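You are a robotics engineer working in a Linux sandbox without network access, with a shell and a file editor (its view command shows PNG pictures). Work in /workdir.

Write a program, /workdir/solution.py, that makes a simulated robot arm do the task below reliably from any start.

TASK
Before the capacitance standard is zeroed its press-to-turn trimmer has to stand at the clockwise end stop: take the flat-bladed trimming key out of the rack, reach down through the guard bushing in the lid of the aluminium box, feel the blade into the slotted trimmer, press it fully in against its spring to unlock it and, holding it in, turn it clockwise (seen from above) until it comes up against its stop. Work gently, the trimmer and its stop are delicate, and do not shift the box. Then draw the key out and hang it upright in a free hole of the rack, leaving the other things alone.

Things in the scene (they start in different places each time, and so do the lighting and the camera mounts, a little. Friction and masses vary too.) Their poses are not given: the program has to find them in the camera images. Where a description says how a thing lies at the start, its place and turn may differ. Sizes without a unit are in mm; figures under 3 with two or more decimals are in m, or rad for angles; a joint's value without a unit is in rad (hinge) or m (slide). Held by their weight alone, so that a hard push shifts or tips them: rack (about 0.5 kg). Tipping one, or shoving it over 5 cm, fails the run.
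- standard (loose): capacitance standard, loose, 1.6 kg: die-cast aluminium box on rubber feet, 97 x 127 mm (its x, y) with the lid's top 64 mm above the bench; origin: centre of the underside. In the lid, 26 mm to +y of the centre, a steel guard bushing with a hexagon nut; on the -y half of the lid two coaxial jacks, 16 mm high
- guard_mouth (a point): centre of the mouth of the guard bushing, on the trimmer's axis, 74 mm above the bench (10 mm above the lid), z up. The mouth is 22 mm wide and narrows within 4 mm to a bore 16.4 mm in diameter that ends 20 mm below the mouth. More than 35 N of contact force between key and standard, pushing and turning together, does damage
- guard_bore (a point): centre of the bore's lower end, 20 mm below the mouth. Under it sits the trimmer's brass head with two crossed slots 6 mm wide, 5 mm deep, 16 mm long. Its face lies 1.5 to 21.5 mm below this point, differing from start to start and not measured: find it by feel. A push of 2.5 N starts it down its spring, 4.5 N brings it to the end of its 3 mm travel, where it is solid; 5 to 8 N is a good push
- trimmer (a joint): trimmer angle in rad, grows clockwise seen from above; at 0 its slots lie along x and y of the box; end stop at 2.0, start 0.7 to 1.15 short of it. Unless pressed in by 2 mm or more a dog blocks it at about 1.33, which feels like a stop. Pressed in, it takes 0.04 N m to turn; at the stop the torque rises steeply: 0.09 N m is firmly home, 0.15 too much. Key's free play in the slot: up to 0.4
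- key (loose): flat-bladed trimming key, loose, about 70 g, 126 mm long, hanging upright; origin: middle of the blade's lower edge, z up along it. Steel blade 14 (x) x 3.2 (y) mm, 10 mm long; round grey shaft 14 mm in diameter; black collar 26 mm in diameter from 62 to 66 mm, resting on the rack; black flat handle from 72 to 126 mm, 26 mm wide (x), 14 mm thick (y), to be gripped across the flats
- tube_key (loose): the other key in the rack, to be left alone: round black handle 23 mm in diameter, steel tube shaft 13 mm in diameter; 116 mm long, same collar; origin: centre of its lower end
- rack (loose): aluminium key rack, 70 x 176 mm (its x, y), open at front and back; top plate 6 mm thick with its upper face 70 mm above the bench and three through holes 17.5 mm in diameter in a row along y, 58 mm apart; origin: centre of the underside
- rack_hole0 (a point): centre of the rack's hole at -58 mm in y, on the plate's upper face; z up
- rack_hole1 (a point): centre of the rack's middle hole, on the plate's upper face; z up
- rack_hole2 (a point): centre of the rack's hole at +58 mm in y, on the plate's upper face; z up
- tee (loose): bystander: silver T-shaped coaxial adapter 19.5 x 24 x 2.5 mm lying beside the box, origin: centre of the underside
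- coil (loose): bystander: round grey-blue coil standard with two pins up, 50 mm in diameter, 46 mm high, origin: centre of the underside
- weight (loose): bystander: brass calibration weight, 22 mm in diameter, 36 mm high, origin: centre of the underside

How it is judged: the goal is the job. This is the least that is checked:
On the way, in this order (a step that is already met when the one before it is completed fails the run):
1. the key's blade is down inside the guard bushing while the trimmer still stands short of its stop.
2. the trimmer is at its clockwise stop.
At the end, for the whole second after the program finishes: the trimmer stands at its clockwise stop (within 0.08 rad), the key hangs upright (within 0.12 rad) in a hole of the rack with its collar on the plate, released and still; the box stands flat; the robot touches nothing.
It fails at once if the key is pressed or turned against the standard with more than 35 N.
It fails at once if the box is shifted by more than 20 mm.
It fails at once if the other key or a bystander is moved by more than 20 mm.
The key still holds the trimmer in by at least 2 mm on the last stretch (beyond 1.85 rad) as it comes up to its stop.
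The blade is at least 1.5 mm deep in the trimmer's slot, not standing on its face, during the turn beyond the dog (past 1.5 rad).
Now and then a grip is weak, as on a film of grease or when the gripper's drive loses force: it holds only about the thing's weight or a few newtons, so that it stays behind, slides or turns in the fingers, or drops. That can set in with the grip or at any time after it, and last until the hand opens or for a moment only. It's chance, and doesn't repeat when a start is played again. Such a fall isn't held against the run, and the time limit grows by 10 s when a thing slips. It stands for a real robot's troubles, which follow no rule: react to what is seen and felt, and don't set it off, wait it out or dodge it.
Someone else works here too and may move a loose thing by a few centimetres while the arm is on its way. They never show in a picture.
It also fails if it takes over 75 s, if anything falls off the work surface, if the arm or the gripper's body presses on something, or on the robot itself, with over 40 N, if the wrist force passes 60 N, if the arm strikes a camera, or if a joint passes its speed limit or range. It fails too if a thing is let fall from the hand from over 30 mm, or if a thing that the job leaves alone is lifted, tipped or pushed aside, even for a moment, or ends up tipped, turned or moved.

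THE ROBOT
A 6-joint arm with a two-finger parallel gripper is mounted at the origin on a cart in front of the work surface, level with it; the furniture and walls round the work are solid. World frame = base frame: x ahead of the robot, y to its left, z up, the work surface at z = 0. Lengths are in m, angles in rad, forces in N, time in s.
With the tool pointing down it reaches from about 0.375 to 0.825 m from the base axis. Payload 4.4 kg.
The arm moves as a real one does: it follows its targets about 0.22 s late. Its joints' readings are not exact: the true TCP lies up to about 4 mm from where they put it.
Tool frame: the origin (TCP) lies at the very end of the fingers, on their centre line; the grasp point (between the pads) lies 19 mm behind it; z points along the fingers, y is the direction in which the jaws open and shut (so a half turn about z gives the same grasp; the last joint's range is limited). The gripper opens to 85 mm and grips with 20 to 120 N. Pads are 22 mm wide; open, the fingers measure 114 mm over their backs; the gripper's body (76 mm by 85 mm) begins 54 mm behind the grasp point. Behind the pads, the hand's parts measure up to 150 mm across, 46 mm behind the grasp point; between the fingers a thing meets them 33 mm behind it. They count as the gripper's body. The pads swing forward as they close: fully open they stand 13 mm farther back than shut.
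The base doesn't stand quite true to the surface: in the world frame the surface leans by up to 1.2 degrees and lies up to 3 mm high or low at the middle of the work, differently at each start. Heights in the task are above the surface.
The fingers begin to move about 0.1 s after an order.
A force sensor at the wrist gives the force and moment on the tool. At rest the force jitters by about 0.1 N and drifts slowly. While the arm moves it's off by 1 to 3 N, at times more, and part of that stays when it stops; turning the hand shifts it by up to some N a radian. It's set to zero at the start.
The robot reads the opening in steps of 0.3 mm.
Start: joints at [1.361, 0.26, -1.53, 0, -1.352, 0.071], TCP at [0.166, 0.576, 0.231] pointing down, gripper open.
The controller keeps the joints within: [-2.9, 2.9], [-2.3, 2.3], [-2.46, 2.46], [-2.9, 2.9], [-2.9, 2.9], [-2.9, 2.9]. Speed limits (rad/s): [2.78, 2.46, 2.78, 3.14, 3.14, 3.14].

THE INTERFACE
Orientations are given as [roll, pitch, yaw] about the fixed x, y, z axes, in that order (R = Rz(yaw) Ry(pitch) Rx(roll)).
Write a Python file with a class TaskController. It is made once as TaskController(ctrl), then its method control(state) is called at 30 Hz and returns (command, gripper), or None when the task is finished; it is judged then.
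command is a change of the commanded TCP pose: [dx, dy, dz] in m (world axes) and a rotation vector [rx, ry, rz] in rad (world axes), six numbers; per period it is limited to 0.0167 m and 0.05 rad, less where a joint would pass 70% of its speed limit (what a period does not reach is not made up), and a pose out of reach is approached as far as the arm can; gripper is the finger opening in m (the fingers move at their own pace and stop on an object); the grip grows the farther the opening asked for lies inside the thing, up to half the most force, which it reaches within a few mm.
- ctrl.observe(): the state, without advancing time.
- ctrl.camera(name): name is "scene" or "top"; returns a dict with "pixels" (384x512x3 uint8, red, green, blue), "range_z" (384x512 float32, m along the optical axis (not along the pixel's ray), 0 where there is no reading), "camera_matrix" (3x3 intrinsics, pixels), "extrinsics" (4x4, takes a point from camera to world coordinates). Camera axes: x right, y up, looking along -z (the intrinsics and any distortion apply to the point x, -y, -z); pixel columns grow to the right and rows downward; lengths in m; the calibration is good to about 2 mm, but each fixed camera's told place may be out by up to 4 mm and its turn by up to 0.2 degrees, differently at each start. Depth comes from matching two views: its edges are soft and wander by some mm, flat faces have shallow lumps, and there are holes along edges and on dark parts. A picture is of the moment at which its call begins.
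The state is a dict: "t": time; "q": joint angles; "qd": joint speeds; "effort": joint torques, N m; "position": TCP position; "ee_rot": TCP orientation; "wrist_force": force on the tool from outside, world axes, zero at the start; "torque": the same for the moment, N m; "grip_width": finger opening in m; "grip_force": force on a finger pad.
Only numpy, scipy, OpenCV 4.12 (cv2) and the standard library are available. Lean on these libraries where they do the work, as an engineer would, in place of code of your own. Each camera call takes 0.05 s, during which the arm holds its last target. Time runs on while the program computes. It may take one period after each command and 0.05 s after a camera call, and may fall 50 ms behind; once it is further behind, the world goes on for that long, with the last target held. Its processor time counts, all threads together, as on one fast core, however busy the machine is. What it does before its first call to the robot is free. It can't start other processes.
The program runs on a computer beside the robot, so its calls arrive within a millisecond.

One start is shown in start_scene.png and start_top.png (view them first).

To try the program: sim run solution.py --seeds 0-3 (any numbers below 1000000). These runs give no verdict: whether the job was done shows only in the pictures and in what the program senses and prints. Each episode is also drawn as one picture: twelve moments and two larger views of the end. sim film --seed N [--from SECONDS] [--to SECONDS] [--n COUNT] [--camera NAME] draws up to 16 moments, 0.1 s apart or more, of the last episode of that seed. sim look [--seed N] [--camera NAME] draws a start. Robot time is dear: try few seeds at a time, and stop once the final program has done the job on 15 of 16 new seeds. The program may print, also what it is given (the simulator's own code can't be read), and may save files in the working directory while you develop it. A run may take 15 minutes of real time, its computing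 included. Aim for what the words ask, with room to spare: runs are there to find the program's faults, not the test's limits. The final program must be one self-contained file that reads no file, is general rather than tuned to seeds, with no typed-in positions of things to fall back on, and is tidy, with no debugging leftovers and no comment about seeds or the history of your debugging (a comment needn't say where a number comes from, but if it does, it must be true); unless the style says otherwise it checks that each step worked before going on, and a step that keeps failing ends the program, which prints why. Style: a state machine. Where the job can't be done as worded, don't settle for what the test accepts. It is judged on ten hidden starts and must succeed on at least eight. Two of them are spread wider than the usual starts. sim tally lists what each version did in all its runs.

View /workdir/start_scene.png

View /workdir/start_top.png

```bash
cd /workdir; ls -la; sim --help; sim run --help; sim film --help; sim look --help; nproc; python3 -c "import numpy, scipy, cv2; print(numpy.__version__, scipy.__version__, cv2.__version__)"; python3 -c "import matplotlib; print(matplotlib.__version__)"
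```

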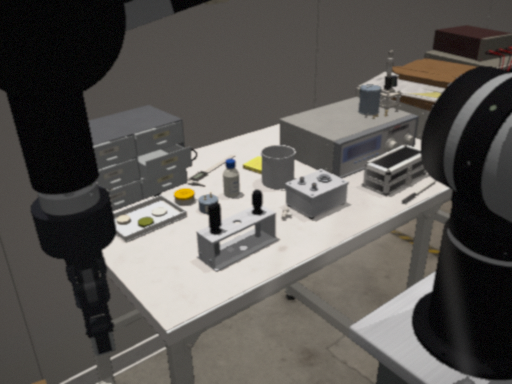

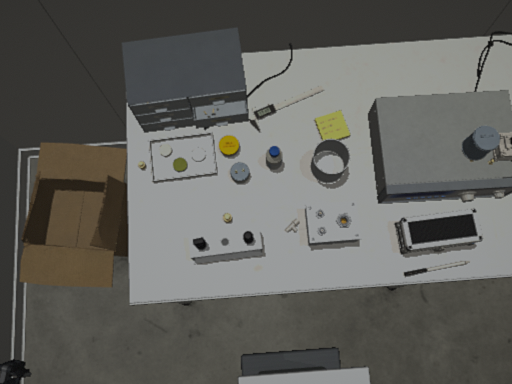

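```text
total 512
drwxr-xr-x  3 agent agent   4096 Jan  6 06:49 .
drwxr-xr-x 23 root  root    4096 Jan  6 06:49 ..
drwxr-xr-x  2 agent agent   4096 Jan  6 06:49 pics
-rw-r--r--  1 agent agent 291348 Jan  1  1970 start_scene.png
-rw-r--r--  1 agent agent 215643 Jan  1  1970 start_top.png
usage: sim [-h] {run,look,film,tally} ...

positional arguments:
  {run,look,film,tally}

options:
  -h, --help            show this help message and exit
usage: sim run [-h] [--seeds SEEDS] [--film] program

positional arguments:
  program

options:
  -h, --help     show this help message and exit
  --seeds SEEDS
  --film
usage: sim film [-h] [--seed SEED] [--from START] [--to STOP] [--n N]
                [--camera CAMERA]

options:
  -h, --help       show this help message and exit
  --seed SEED
  --from START
  --to STOP
  --n N
  --camera CAMERA
usage: sim look [-h] [--seed SEED] [--camera CAMERA]

options:
  -h, --help       show this help message and exit
  --seed SEED
  --camera CAMERA
4
2.3.5 1.16.1 4.12.0
Traceback (most recent call last):
  File "<string>", line 1, in <module>
    import matplotlib; print(matplotlib.__version__)
    ^^^^^^^^^^^^^^^^^
ModuleNotFoundError: No module named 'matplotlib'
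```

```bash
cd /workdir; mkdir -p dev data; cat > dev/dump.py <<'E'
import numpy as np, pickle, os, time
class TaskController:
    def __init__(s, ctrl):
        s.c=ctrl
    def control(s, st):
        d={'state':st}
        for n in ('top','scene'):
            d[n]=[s.c.camera(n) for _ in range(4)]
        i=len(os.listdir('/workdir/data'))
        pickle.dump(d,open('/workdir/data/d%02d.pkl'%i,'wb'))
        print(i,st, d['top'][0].keys())
        for n in ('top','scene'):
            print({k:v for k,v in d[n][0].items() if k not in('pixels','range_z')})
        return None
E
time sim run dev/dump.py --seeds 0-1; ls data pics
```

```text
seed 0: ran (1.7 s)
  peaks (forces smoothed over 0.04 s; joint_speed as a share of its limit): {'wrist_N': 0.03, 'joint_speed': 0.0}
  printed:
    1 {'t': 0.0, 'q': array([ 1.36118804e+00,  2.60506286e-01, -1.53042423e+00,  8.12727825e-05,
           -1.35169749e+00,  7.12703010e-02]), 'qd': array([ 5.67133938e-04, -3.08538839e-04, -1.51804943e-03, -5.02205906e-04,
            1.86604812e-04, -4.47732840e-05]), 'effort': array([ 4.71660689e-02, -5.70968539e+01,  4.64984865e+01, -1.32509572e+00,
           -4.53398125e-02,  7.55971606e-03]), 'position': array([0.16620191, 0.57619661, 0.23073326]), 'ee_rot': array([-3.14158717e+00,  1.03837589e-03,  1.29000004e+00]), 'wrist_force': array([0., 0., 0.]), 'torque': array([-6.61931944e-05, -9.31359392e-04,  5.63388982e-04]), 'grip_force': 0.0, 'grip_width': 0.085525} dict_keys(['pixels', 'range_z', 'camera_matrix', 'extrinsics'])
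    {'camera_matrix': array([[534.11027511,   0.        , 260.19897779],
           [  0.        , 534.11027511, 196.26218061],
           [  0.        ,   0.        ,   1.        ]]), 'extrinsics': array([[-0.0028062 ,  0.9769658 , -0.21337748,  0.29036979],
           [-0.99994766, -0.00484081, -0.00901339,  0.082155  ],
           [-0.00983869,  0.21334102,  0.97692825,  1.35997638],
           [ 0.        ,  0.        ,  0.        ,  1.        ]])}
    {'camera_matrix': array([[506.4553307 ,   0.        , 253.04337971],
           [  0.        , 506.4553307 , 191.64223067],
           [  0.        ,   0.        ,   1.        ]]), 'extrinsics': array([[-0.62553924,  0.35929272, -0.69253838, -0.28638874],
           [-0.77951316, -0.32486118,  0.53555994,  0.7013597 ],
           [-0.03255604,  0.87485653,  0.48328682,  0.64743663],
           [ 0.        ,  0.        ,  0.        ,  1.        ]])}
seed 1: ran (1.7 s)
  peaks (forces smoothed over 0.04 s; joint_speed as a share of its limit): {'wrist_N': 0.02, 'joint_speed': 0.0}
  printed:
    0 {'t': 0.0, 'q': array([ 1.36121265e+00,  2.60510347e-01, -1.53044613e+00,  7.03652505e-05,
           -1.35169683e+00,  7.13066622e-02]), 'qd': array([-4.36851466e-05,  2.26420909e-04, -3.68837240e-04,  1.82727032e-05,
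            6.94696588e-04,  1.09370267e-03]), 'effort': array([-9.91099942e-01, -5.61140480e+01,  4.67297429e+01, -1.37035169e+00,
            2.65750657e-02,  1.77028121e-02]), 'position': array([0.16618934, 0.57618959, 0.23072052]), 'ee_rot': array([3.14158568e+00, 1.06286060e-03, 1.28999066e+00]), 'wrist_force': array([0., 0., 0.]), 'torque': array([0.01079499, 0.00719624, 0.00406767]), 'grip_force': 0.0, 'grip_width': 0.085525} dict_keys(['pixels', 'range_z', 'camera_matrix', 'extrinsics'])
    {'camera_matrix': array([[534.11027511,   0.        , 260.19897779],
           [  0.        , 534.11027511, 196.26218061],
           [  0.        ,   0.        ,   1.        ]]), 'extrinsics': array([[-0.01896104,  0.98468883, -0.173287  ,  0.3146094 ],
           [-0.99980267, -0.01764681,  0.00912174,  0.08733278],
           [ 0.00592412,  0.17342576,  0.98482913,  1.35832197],
           [ 0.        ,  0.        ,  0.        ,  1.        ]])}
    {'camera_matrix': array([[506.4553307 ,   0.        , 253.04337971],
           [  0.        , 506.4553307 , 191.64223067],
           [  0.        ,   0.        ,   1.        ]]), 'extrinsics': array([[-0.59723559,  0.39556805, -0.69773603, -0.26056599],
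           [-0.80203824, -0.28731766,  0.52362509,  0.72703613],
           [ 0.00665747,  0.87233851,  0.48885703,  0.65493538],
           [ 0.        ,  0.        ,  0.        ,  1.        ]])}
2 run
data:
d00.pkl
d01.pkl

pics:

real	0m19.273s
user	0m0.043s
sys	0m0.004s
```

```bash
cd /workdir; mv data/d00.pkl data/s1.pkl; mv data/d01.pkl data/s0.pkl; cat > dev/v.py <<'E'
import numpy as np, pickle, cv2, sys
def load(n): return pickle.load(open(f'/workdir/data/{n}.pkl','rb'))
def cloud(c,z=None):
    z=c['range_z'] if z is None else z
    K=c['camera_matrix'];T=c['extrinsics']
    v,u=np.mgrid[:384,:512]
    P=np.stack([(u-K[0,2])/K[0,0]*z,-(v-K[1,2])/K[1,1]*z,-z],-1)
    return P@T[:3,:3].T+T[:3,3]
if __name__=='__main__':
    d=load(sys.argv[1])
    rows=[]
    for n,(r0,r1,c0,c1) in (('top',(150,300,160,400)),('scene',(140,290,160,400))):
        c=d[n][0]
        P=cloud(c)
        h=cv2.applyColorMap(np.clip((P[...,2]+.01)/.15*255,0,255).astype(np.uint8),cv2.COLORMAP_TURBO)
        h[c['range_z']==0]=0
        im=c['pixels'][...,::-1]
        rows.append(np.hstack([cv2.resize(x[r0:r1,c0:c1],None,fx=4,fy=4,interpolation=cv2.INTER_NEAREST) for x in (im,h)]))
        z=np.array([k['range_z'] for k in d[n]]); ok=(z>0).all(0)
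        print(n,'temporal std',np.median(z.std(0)[ok]), np.array([k['pixels'] for k in d[n]]).astype(float).std(0).mean(), ok.mean(), (z>0).any(0).mean())
    cv2.imwrite('/workdir/dev/o.png',np.vstack(rows))
E
python3 dev/v.py s0
```

View /workdir/dev/o.png

```text
top temporal std 0.003230577 0.4554409867116795 0.9263153076171875 0.9854380289713541
scene temporal std 0.0025608563 1.0754725108427485 0.8057963053385416 0.96990966796875
```

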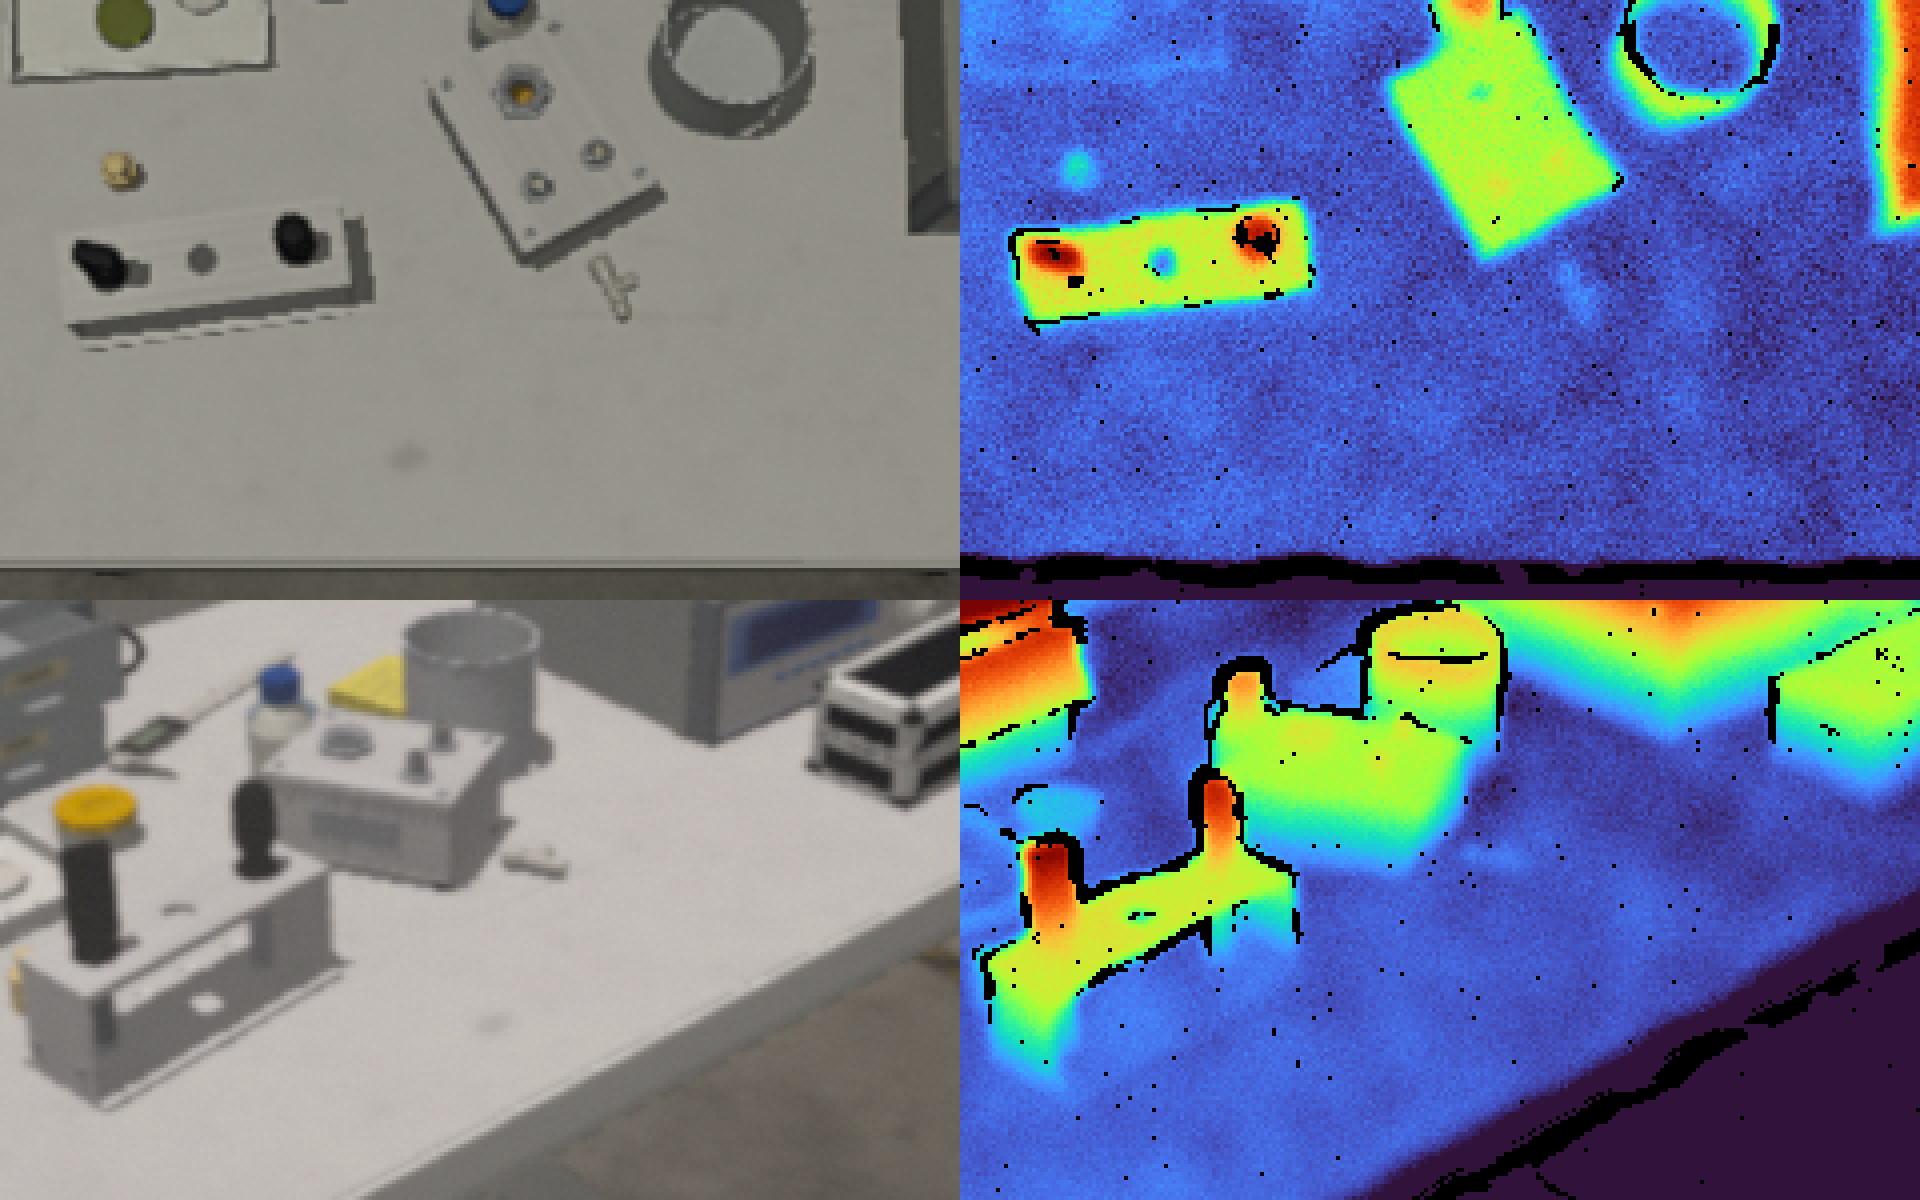

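```bash
cd /workdir; cat > dev/dump.py <<'E'
import numpy as np, pickle, os, time
class TaskController:
    def __init__(s, ctrl):
        s.c=ctrl
    def control(s, st):
        d={'state':st}
        for n in ('top','scene'):
            d[n]=[s.c.camera(n) for _ in range(4)]
        i=int(abs(d['top'][0]['extrinsics'][0,3])*1e7)
        pickle.dump(d,open('/workdir/data/h%d.pkl'%i,'wb'))
        print('FILE h%d'%i)
        return None
E
sim run dev/dump.py --seeds 2-13 > dev/out.txt; awk '/^seed/{s=$2; sub(":","",s)} /FILE/{print "mv data/"$2".pkl data/s"s".pkl"}' dev/out.txt | sh; ls data
cat > dev/m.py <<'E'
from v import *
for n,(r0,r1,c0,c1) in (('top',(110,310,130,430)),('scene',(120,320,130,430))):
    ims=[cv2.resize(load(f's{i}')[n][0]['pixels'][r0:r1,c0:c1,::-1],None,fx=1.7,fy=1.7,interpolation=cv2.INTER_CUBIC) for i in range(14)]
    ims+= [ims[0]*0]*2
    cv2.imwrite(f'/workdir/dev/{n}.png',np.vstack([np.hstack(ims[i:i+4]) for i in range(0,16,4)]))
E
cd dev; python3 m.py
```

View /workdir/dev/top.png

View /workdir/dev/scene.png

```text
s0.pkl
s1.pkl
s10.pkl
s11.pkl
s12.pkl
s13.pkl
s2.pkl
s3.pkl
s4.pkl
s5.pkl
s6.pkl
s7.pkl
s8.pkl
s9.pkl
```

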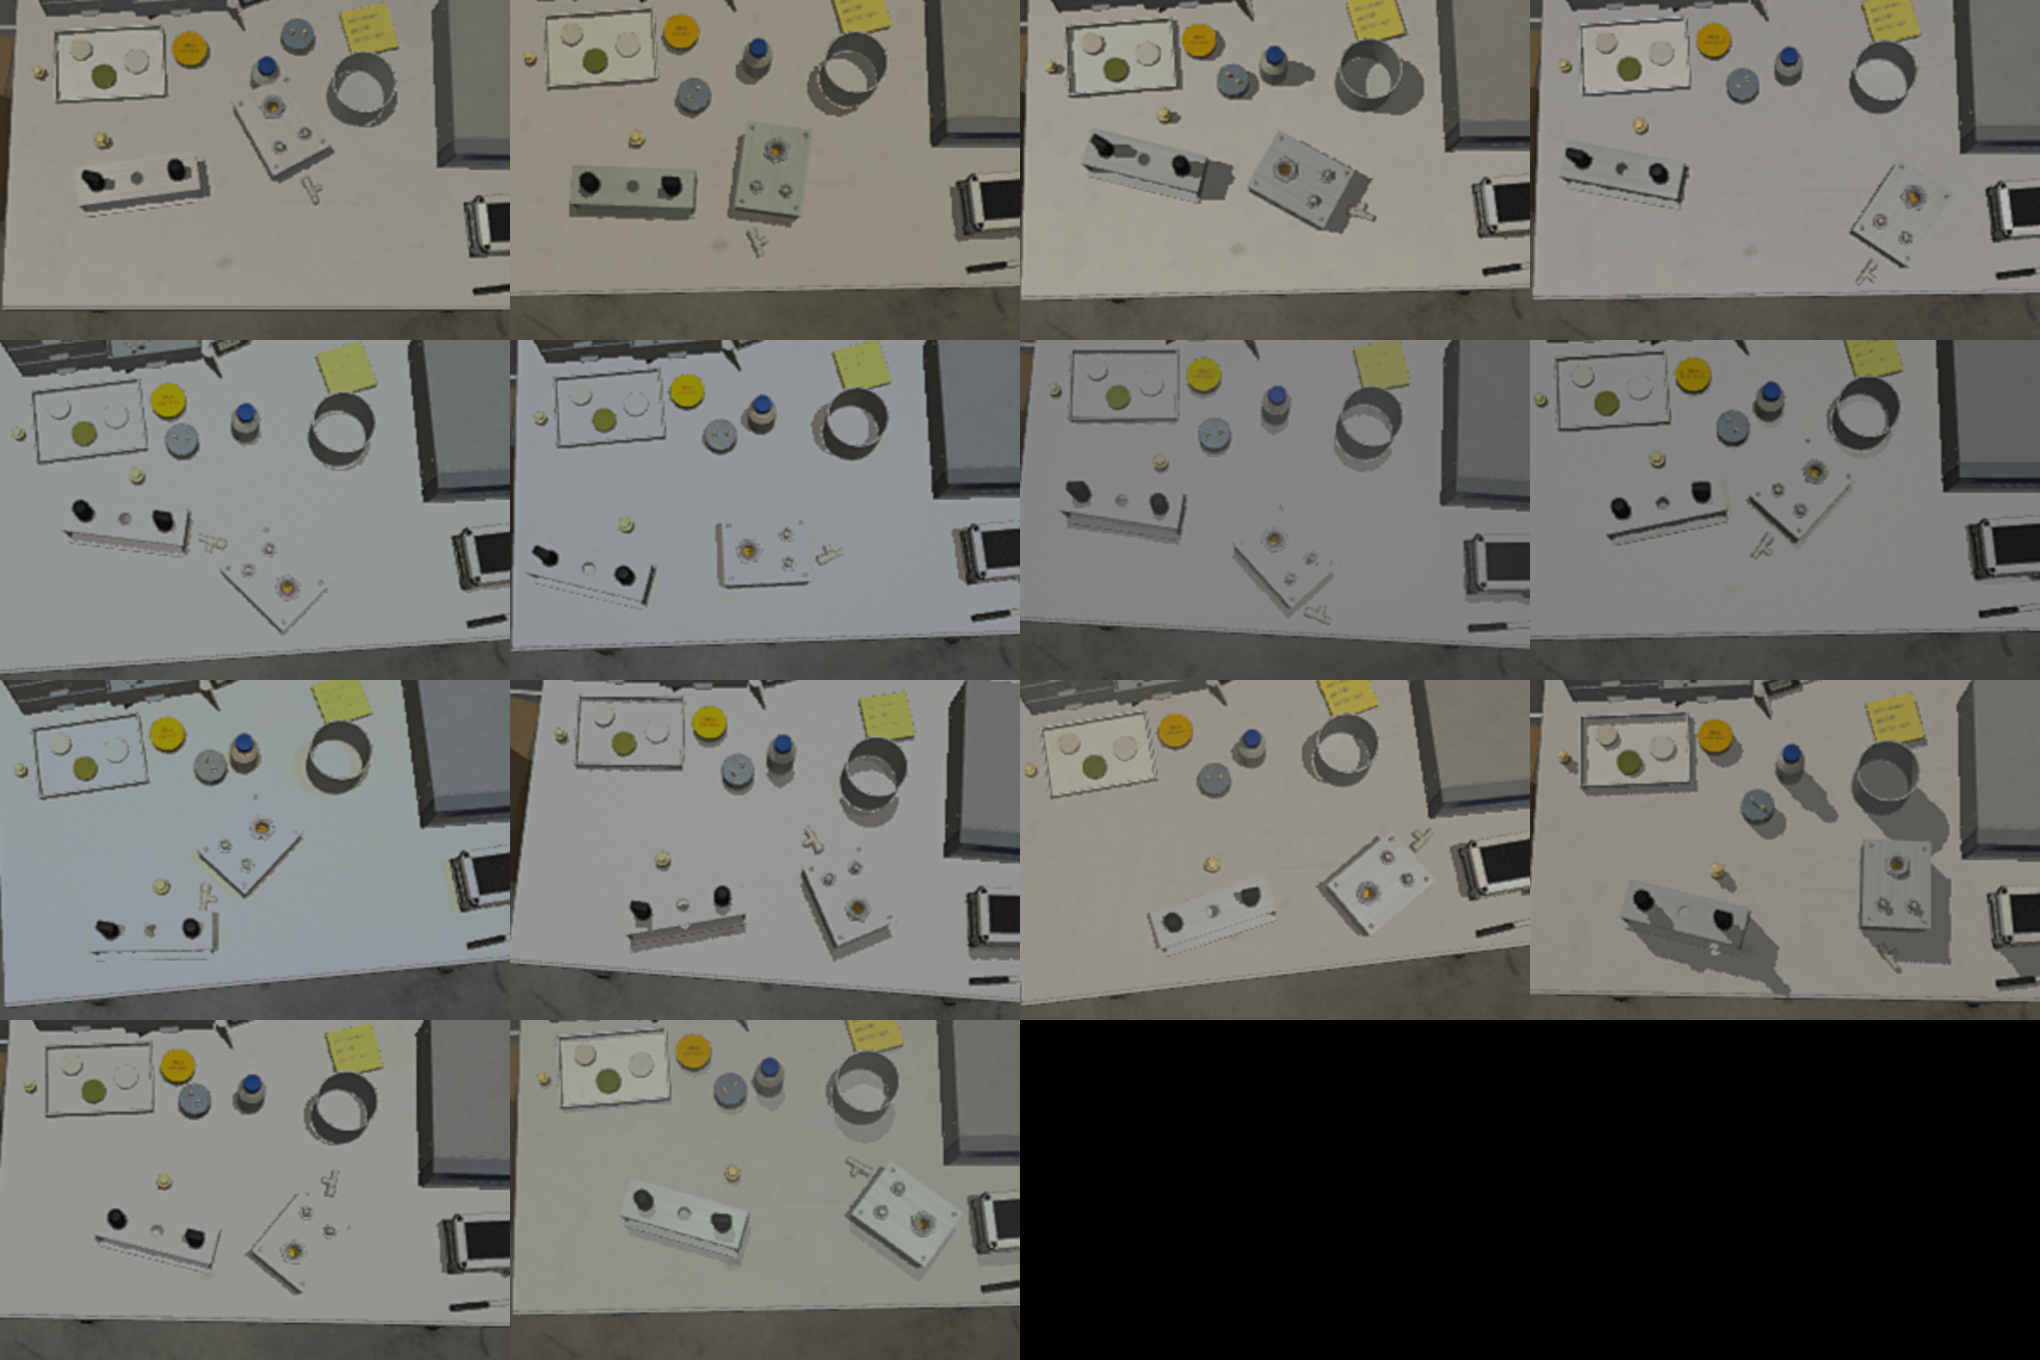

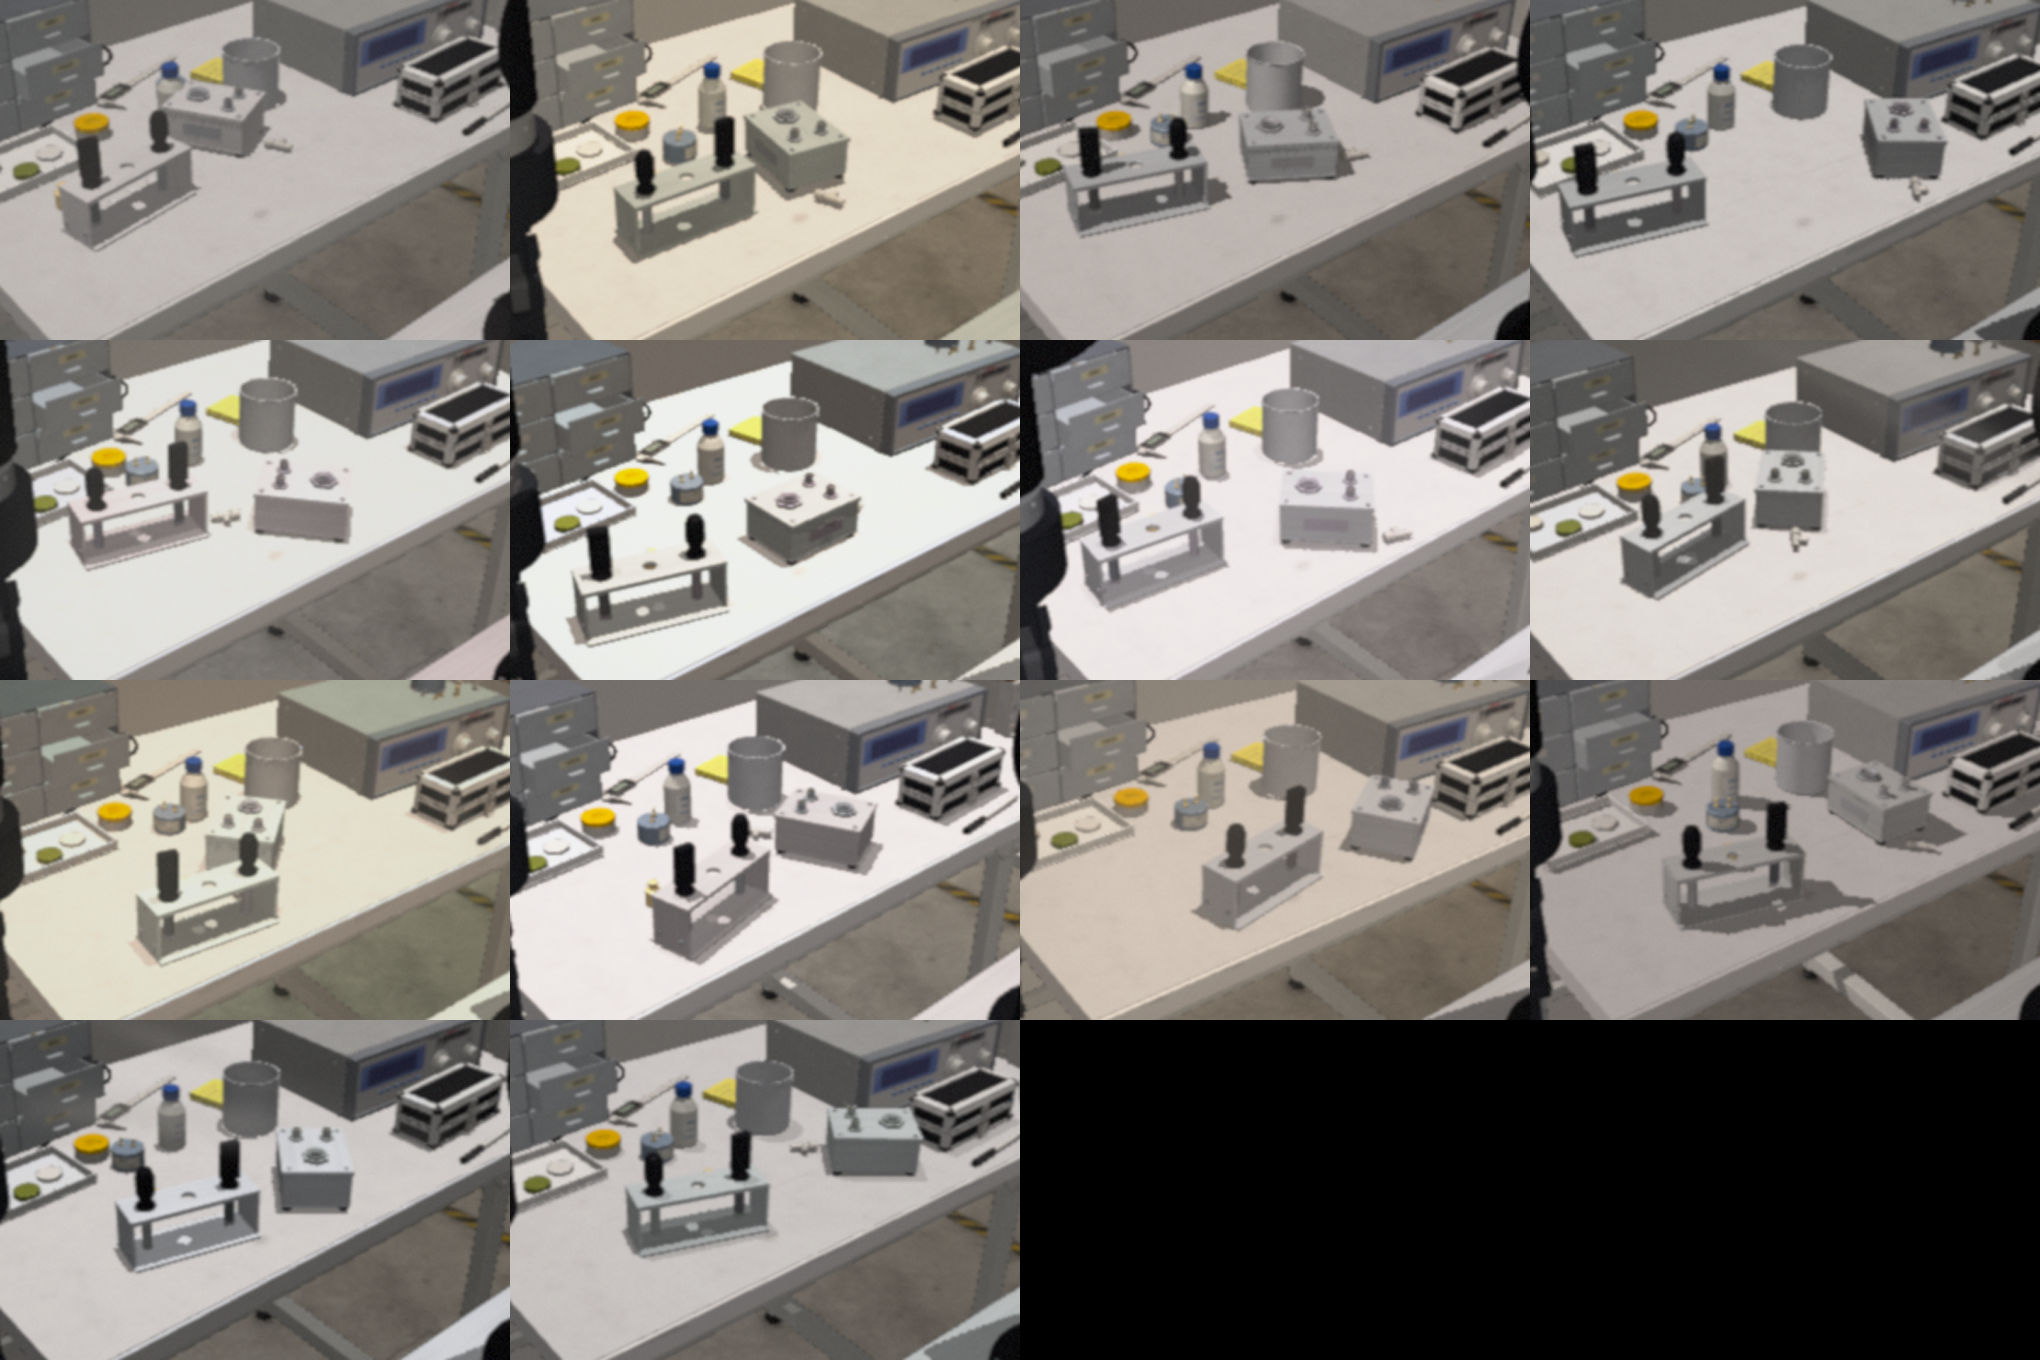

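```bash
cd /workdir/dev; cat > z.py <<'E'
from v import *
from scipy import ndimage as ni
def proj(c,P):
    T=c['extrinsics'];K=c['camera_matrix']
    p=(np.asarray(P)-T[:3,3])@T[:3,:3]
    return np.stack([K[0,2]+K[0,0]*p[...,0]/-p[...,2],K[1,2]-K[1,1]*p[...,1]/-p[...,2]],-1)
rows=[]
for i in range(8):
    d=load(f's{i}')
    c=d['top'][0]; z=np.array([k['range_z'] for k in d['top']]); z=z.sum(0)/np.maximum((z>0).sum(0),1)
    P=cloud(c,z); g=c['pixels'].mean(-1)
    m=(P[...,2]>.09)&(P[...,2]<.15)&(z>0)&(P[...,0]>.38)&(P[...,0]<.68)&(P[...,1]>-.1)&(P[...,1]<.36)
    l,n=ni.label(m); row=[]
    for k in range(1,n+1):
        if (l==k).sum()<15: continue
        p=P[l==k].mean(0); print(i,p.round(3),(l==k).sum()); p[2]=.1
        for nm in('top','scene'):
            u,v=proj(d[nm][0],p).round().astype(int)
            im=np.mean([k['pixels'] for k in d[nm]],0)[v-22:v+22,u-22:u+22,::-1]
            row.append(cv2.resize(im,None,fx=6,fy=6,interpolation=cv2.INTER_NEAREST))
    px=c['pixels'].astype(float); y=(px[...,0]-px[...,2])*((P[...,2]>.035)&(P[...,2]<.08)&(P[...,0]<.7)&(P[...,0]>.38)&(P[...,1]>-.25)&(P[...,1]<.15))
    v,u=np.unravel_index(y.argmax(),y.shape); print('  b',P[v,u].round(3))
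    row=row[:4]
    for nm in('top','scene'):
        u2,v2=proj(d[nm][0],P[v,u]).round().astype(int)
        row.append(cv2.resize(d[nm][0]['pixels'][v2-16:v2+17,u2-16:u2+17,::-1],None,fx=8,fy=8,interpolation=cv2.INTER_NEAREST))
    while len(row)<6: row.append(row[0]*0)
    rows.append(np.hstack(row))
cv2.imwrite('o.png',np.vstack(rows))
E
python3 z.py
```

View /workdir/dev/o.png

```text
0 [0.678 0.025 0.097] 15
0 [0.533 0.156 0.111] 110
0 [0.52  0.275 0.115] 117
  b [0.637 0.016 0.048]
1 [0.492 0.273 0.108] 121
1 [0.484 0.162 0.111] 104
  b [0.539 0.014 0.051]
2 [0.553 0.281 0.112] 113
2 [0.526 0.169 0.108] 97
  b [0.522 0.014 0.044]
3 [0.675 0.027 0.097] 30
3 [0.535 0.329 0.111] 109
3 [0.51  0.217 0.107] 87
  b [ 0.48  -0.15   0.047]
4 [0.675 0.029 0.094] 24
4 [0.553 0.27  0.109] 93
4 [0.53  0.16  0.113] 100
  b [ 0.425 -0.01   0.047]
5 [0.676 0.028 0.095] 22
5 [0.464 0.345 0.114] 104
5 [0.433 0.236 0.108] 110
  b [0.469 0.06  0.042]
6 [0.678 0.027 0.096] 18
6 [0.529 0.305 0.115] 141
6 [0.514 0.189 0.11 ] 124
  b [0.473 0.022 0.056]
7 [0.677 0.027 0.096] 16
7 [0.538 0.127 0.114] 118
7 [0.516 0.244 0.109] 109
  b [ 0.577 -0.031  0.045]
[ WARN:0@1.725] global loadsave.cpp:1063 imwrite_ Unsupported depth image for selected encoder is fallbacked to CV_8U.
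```

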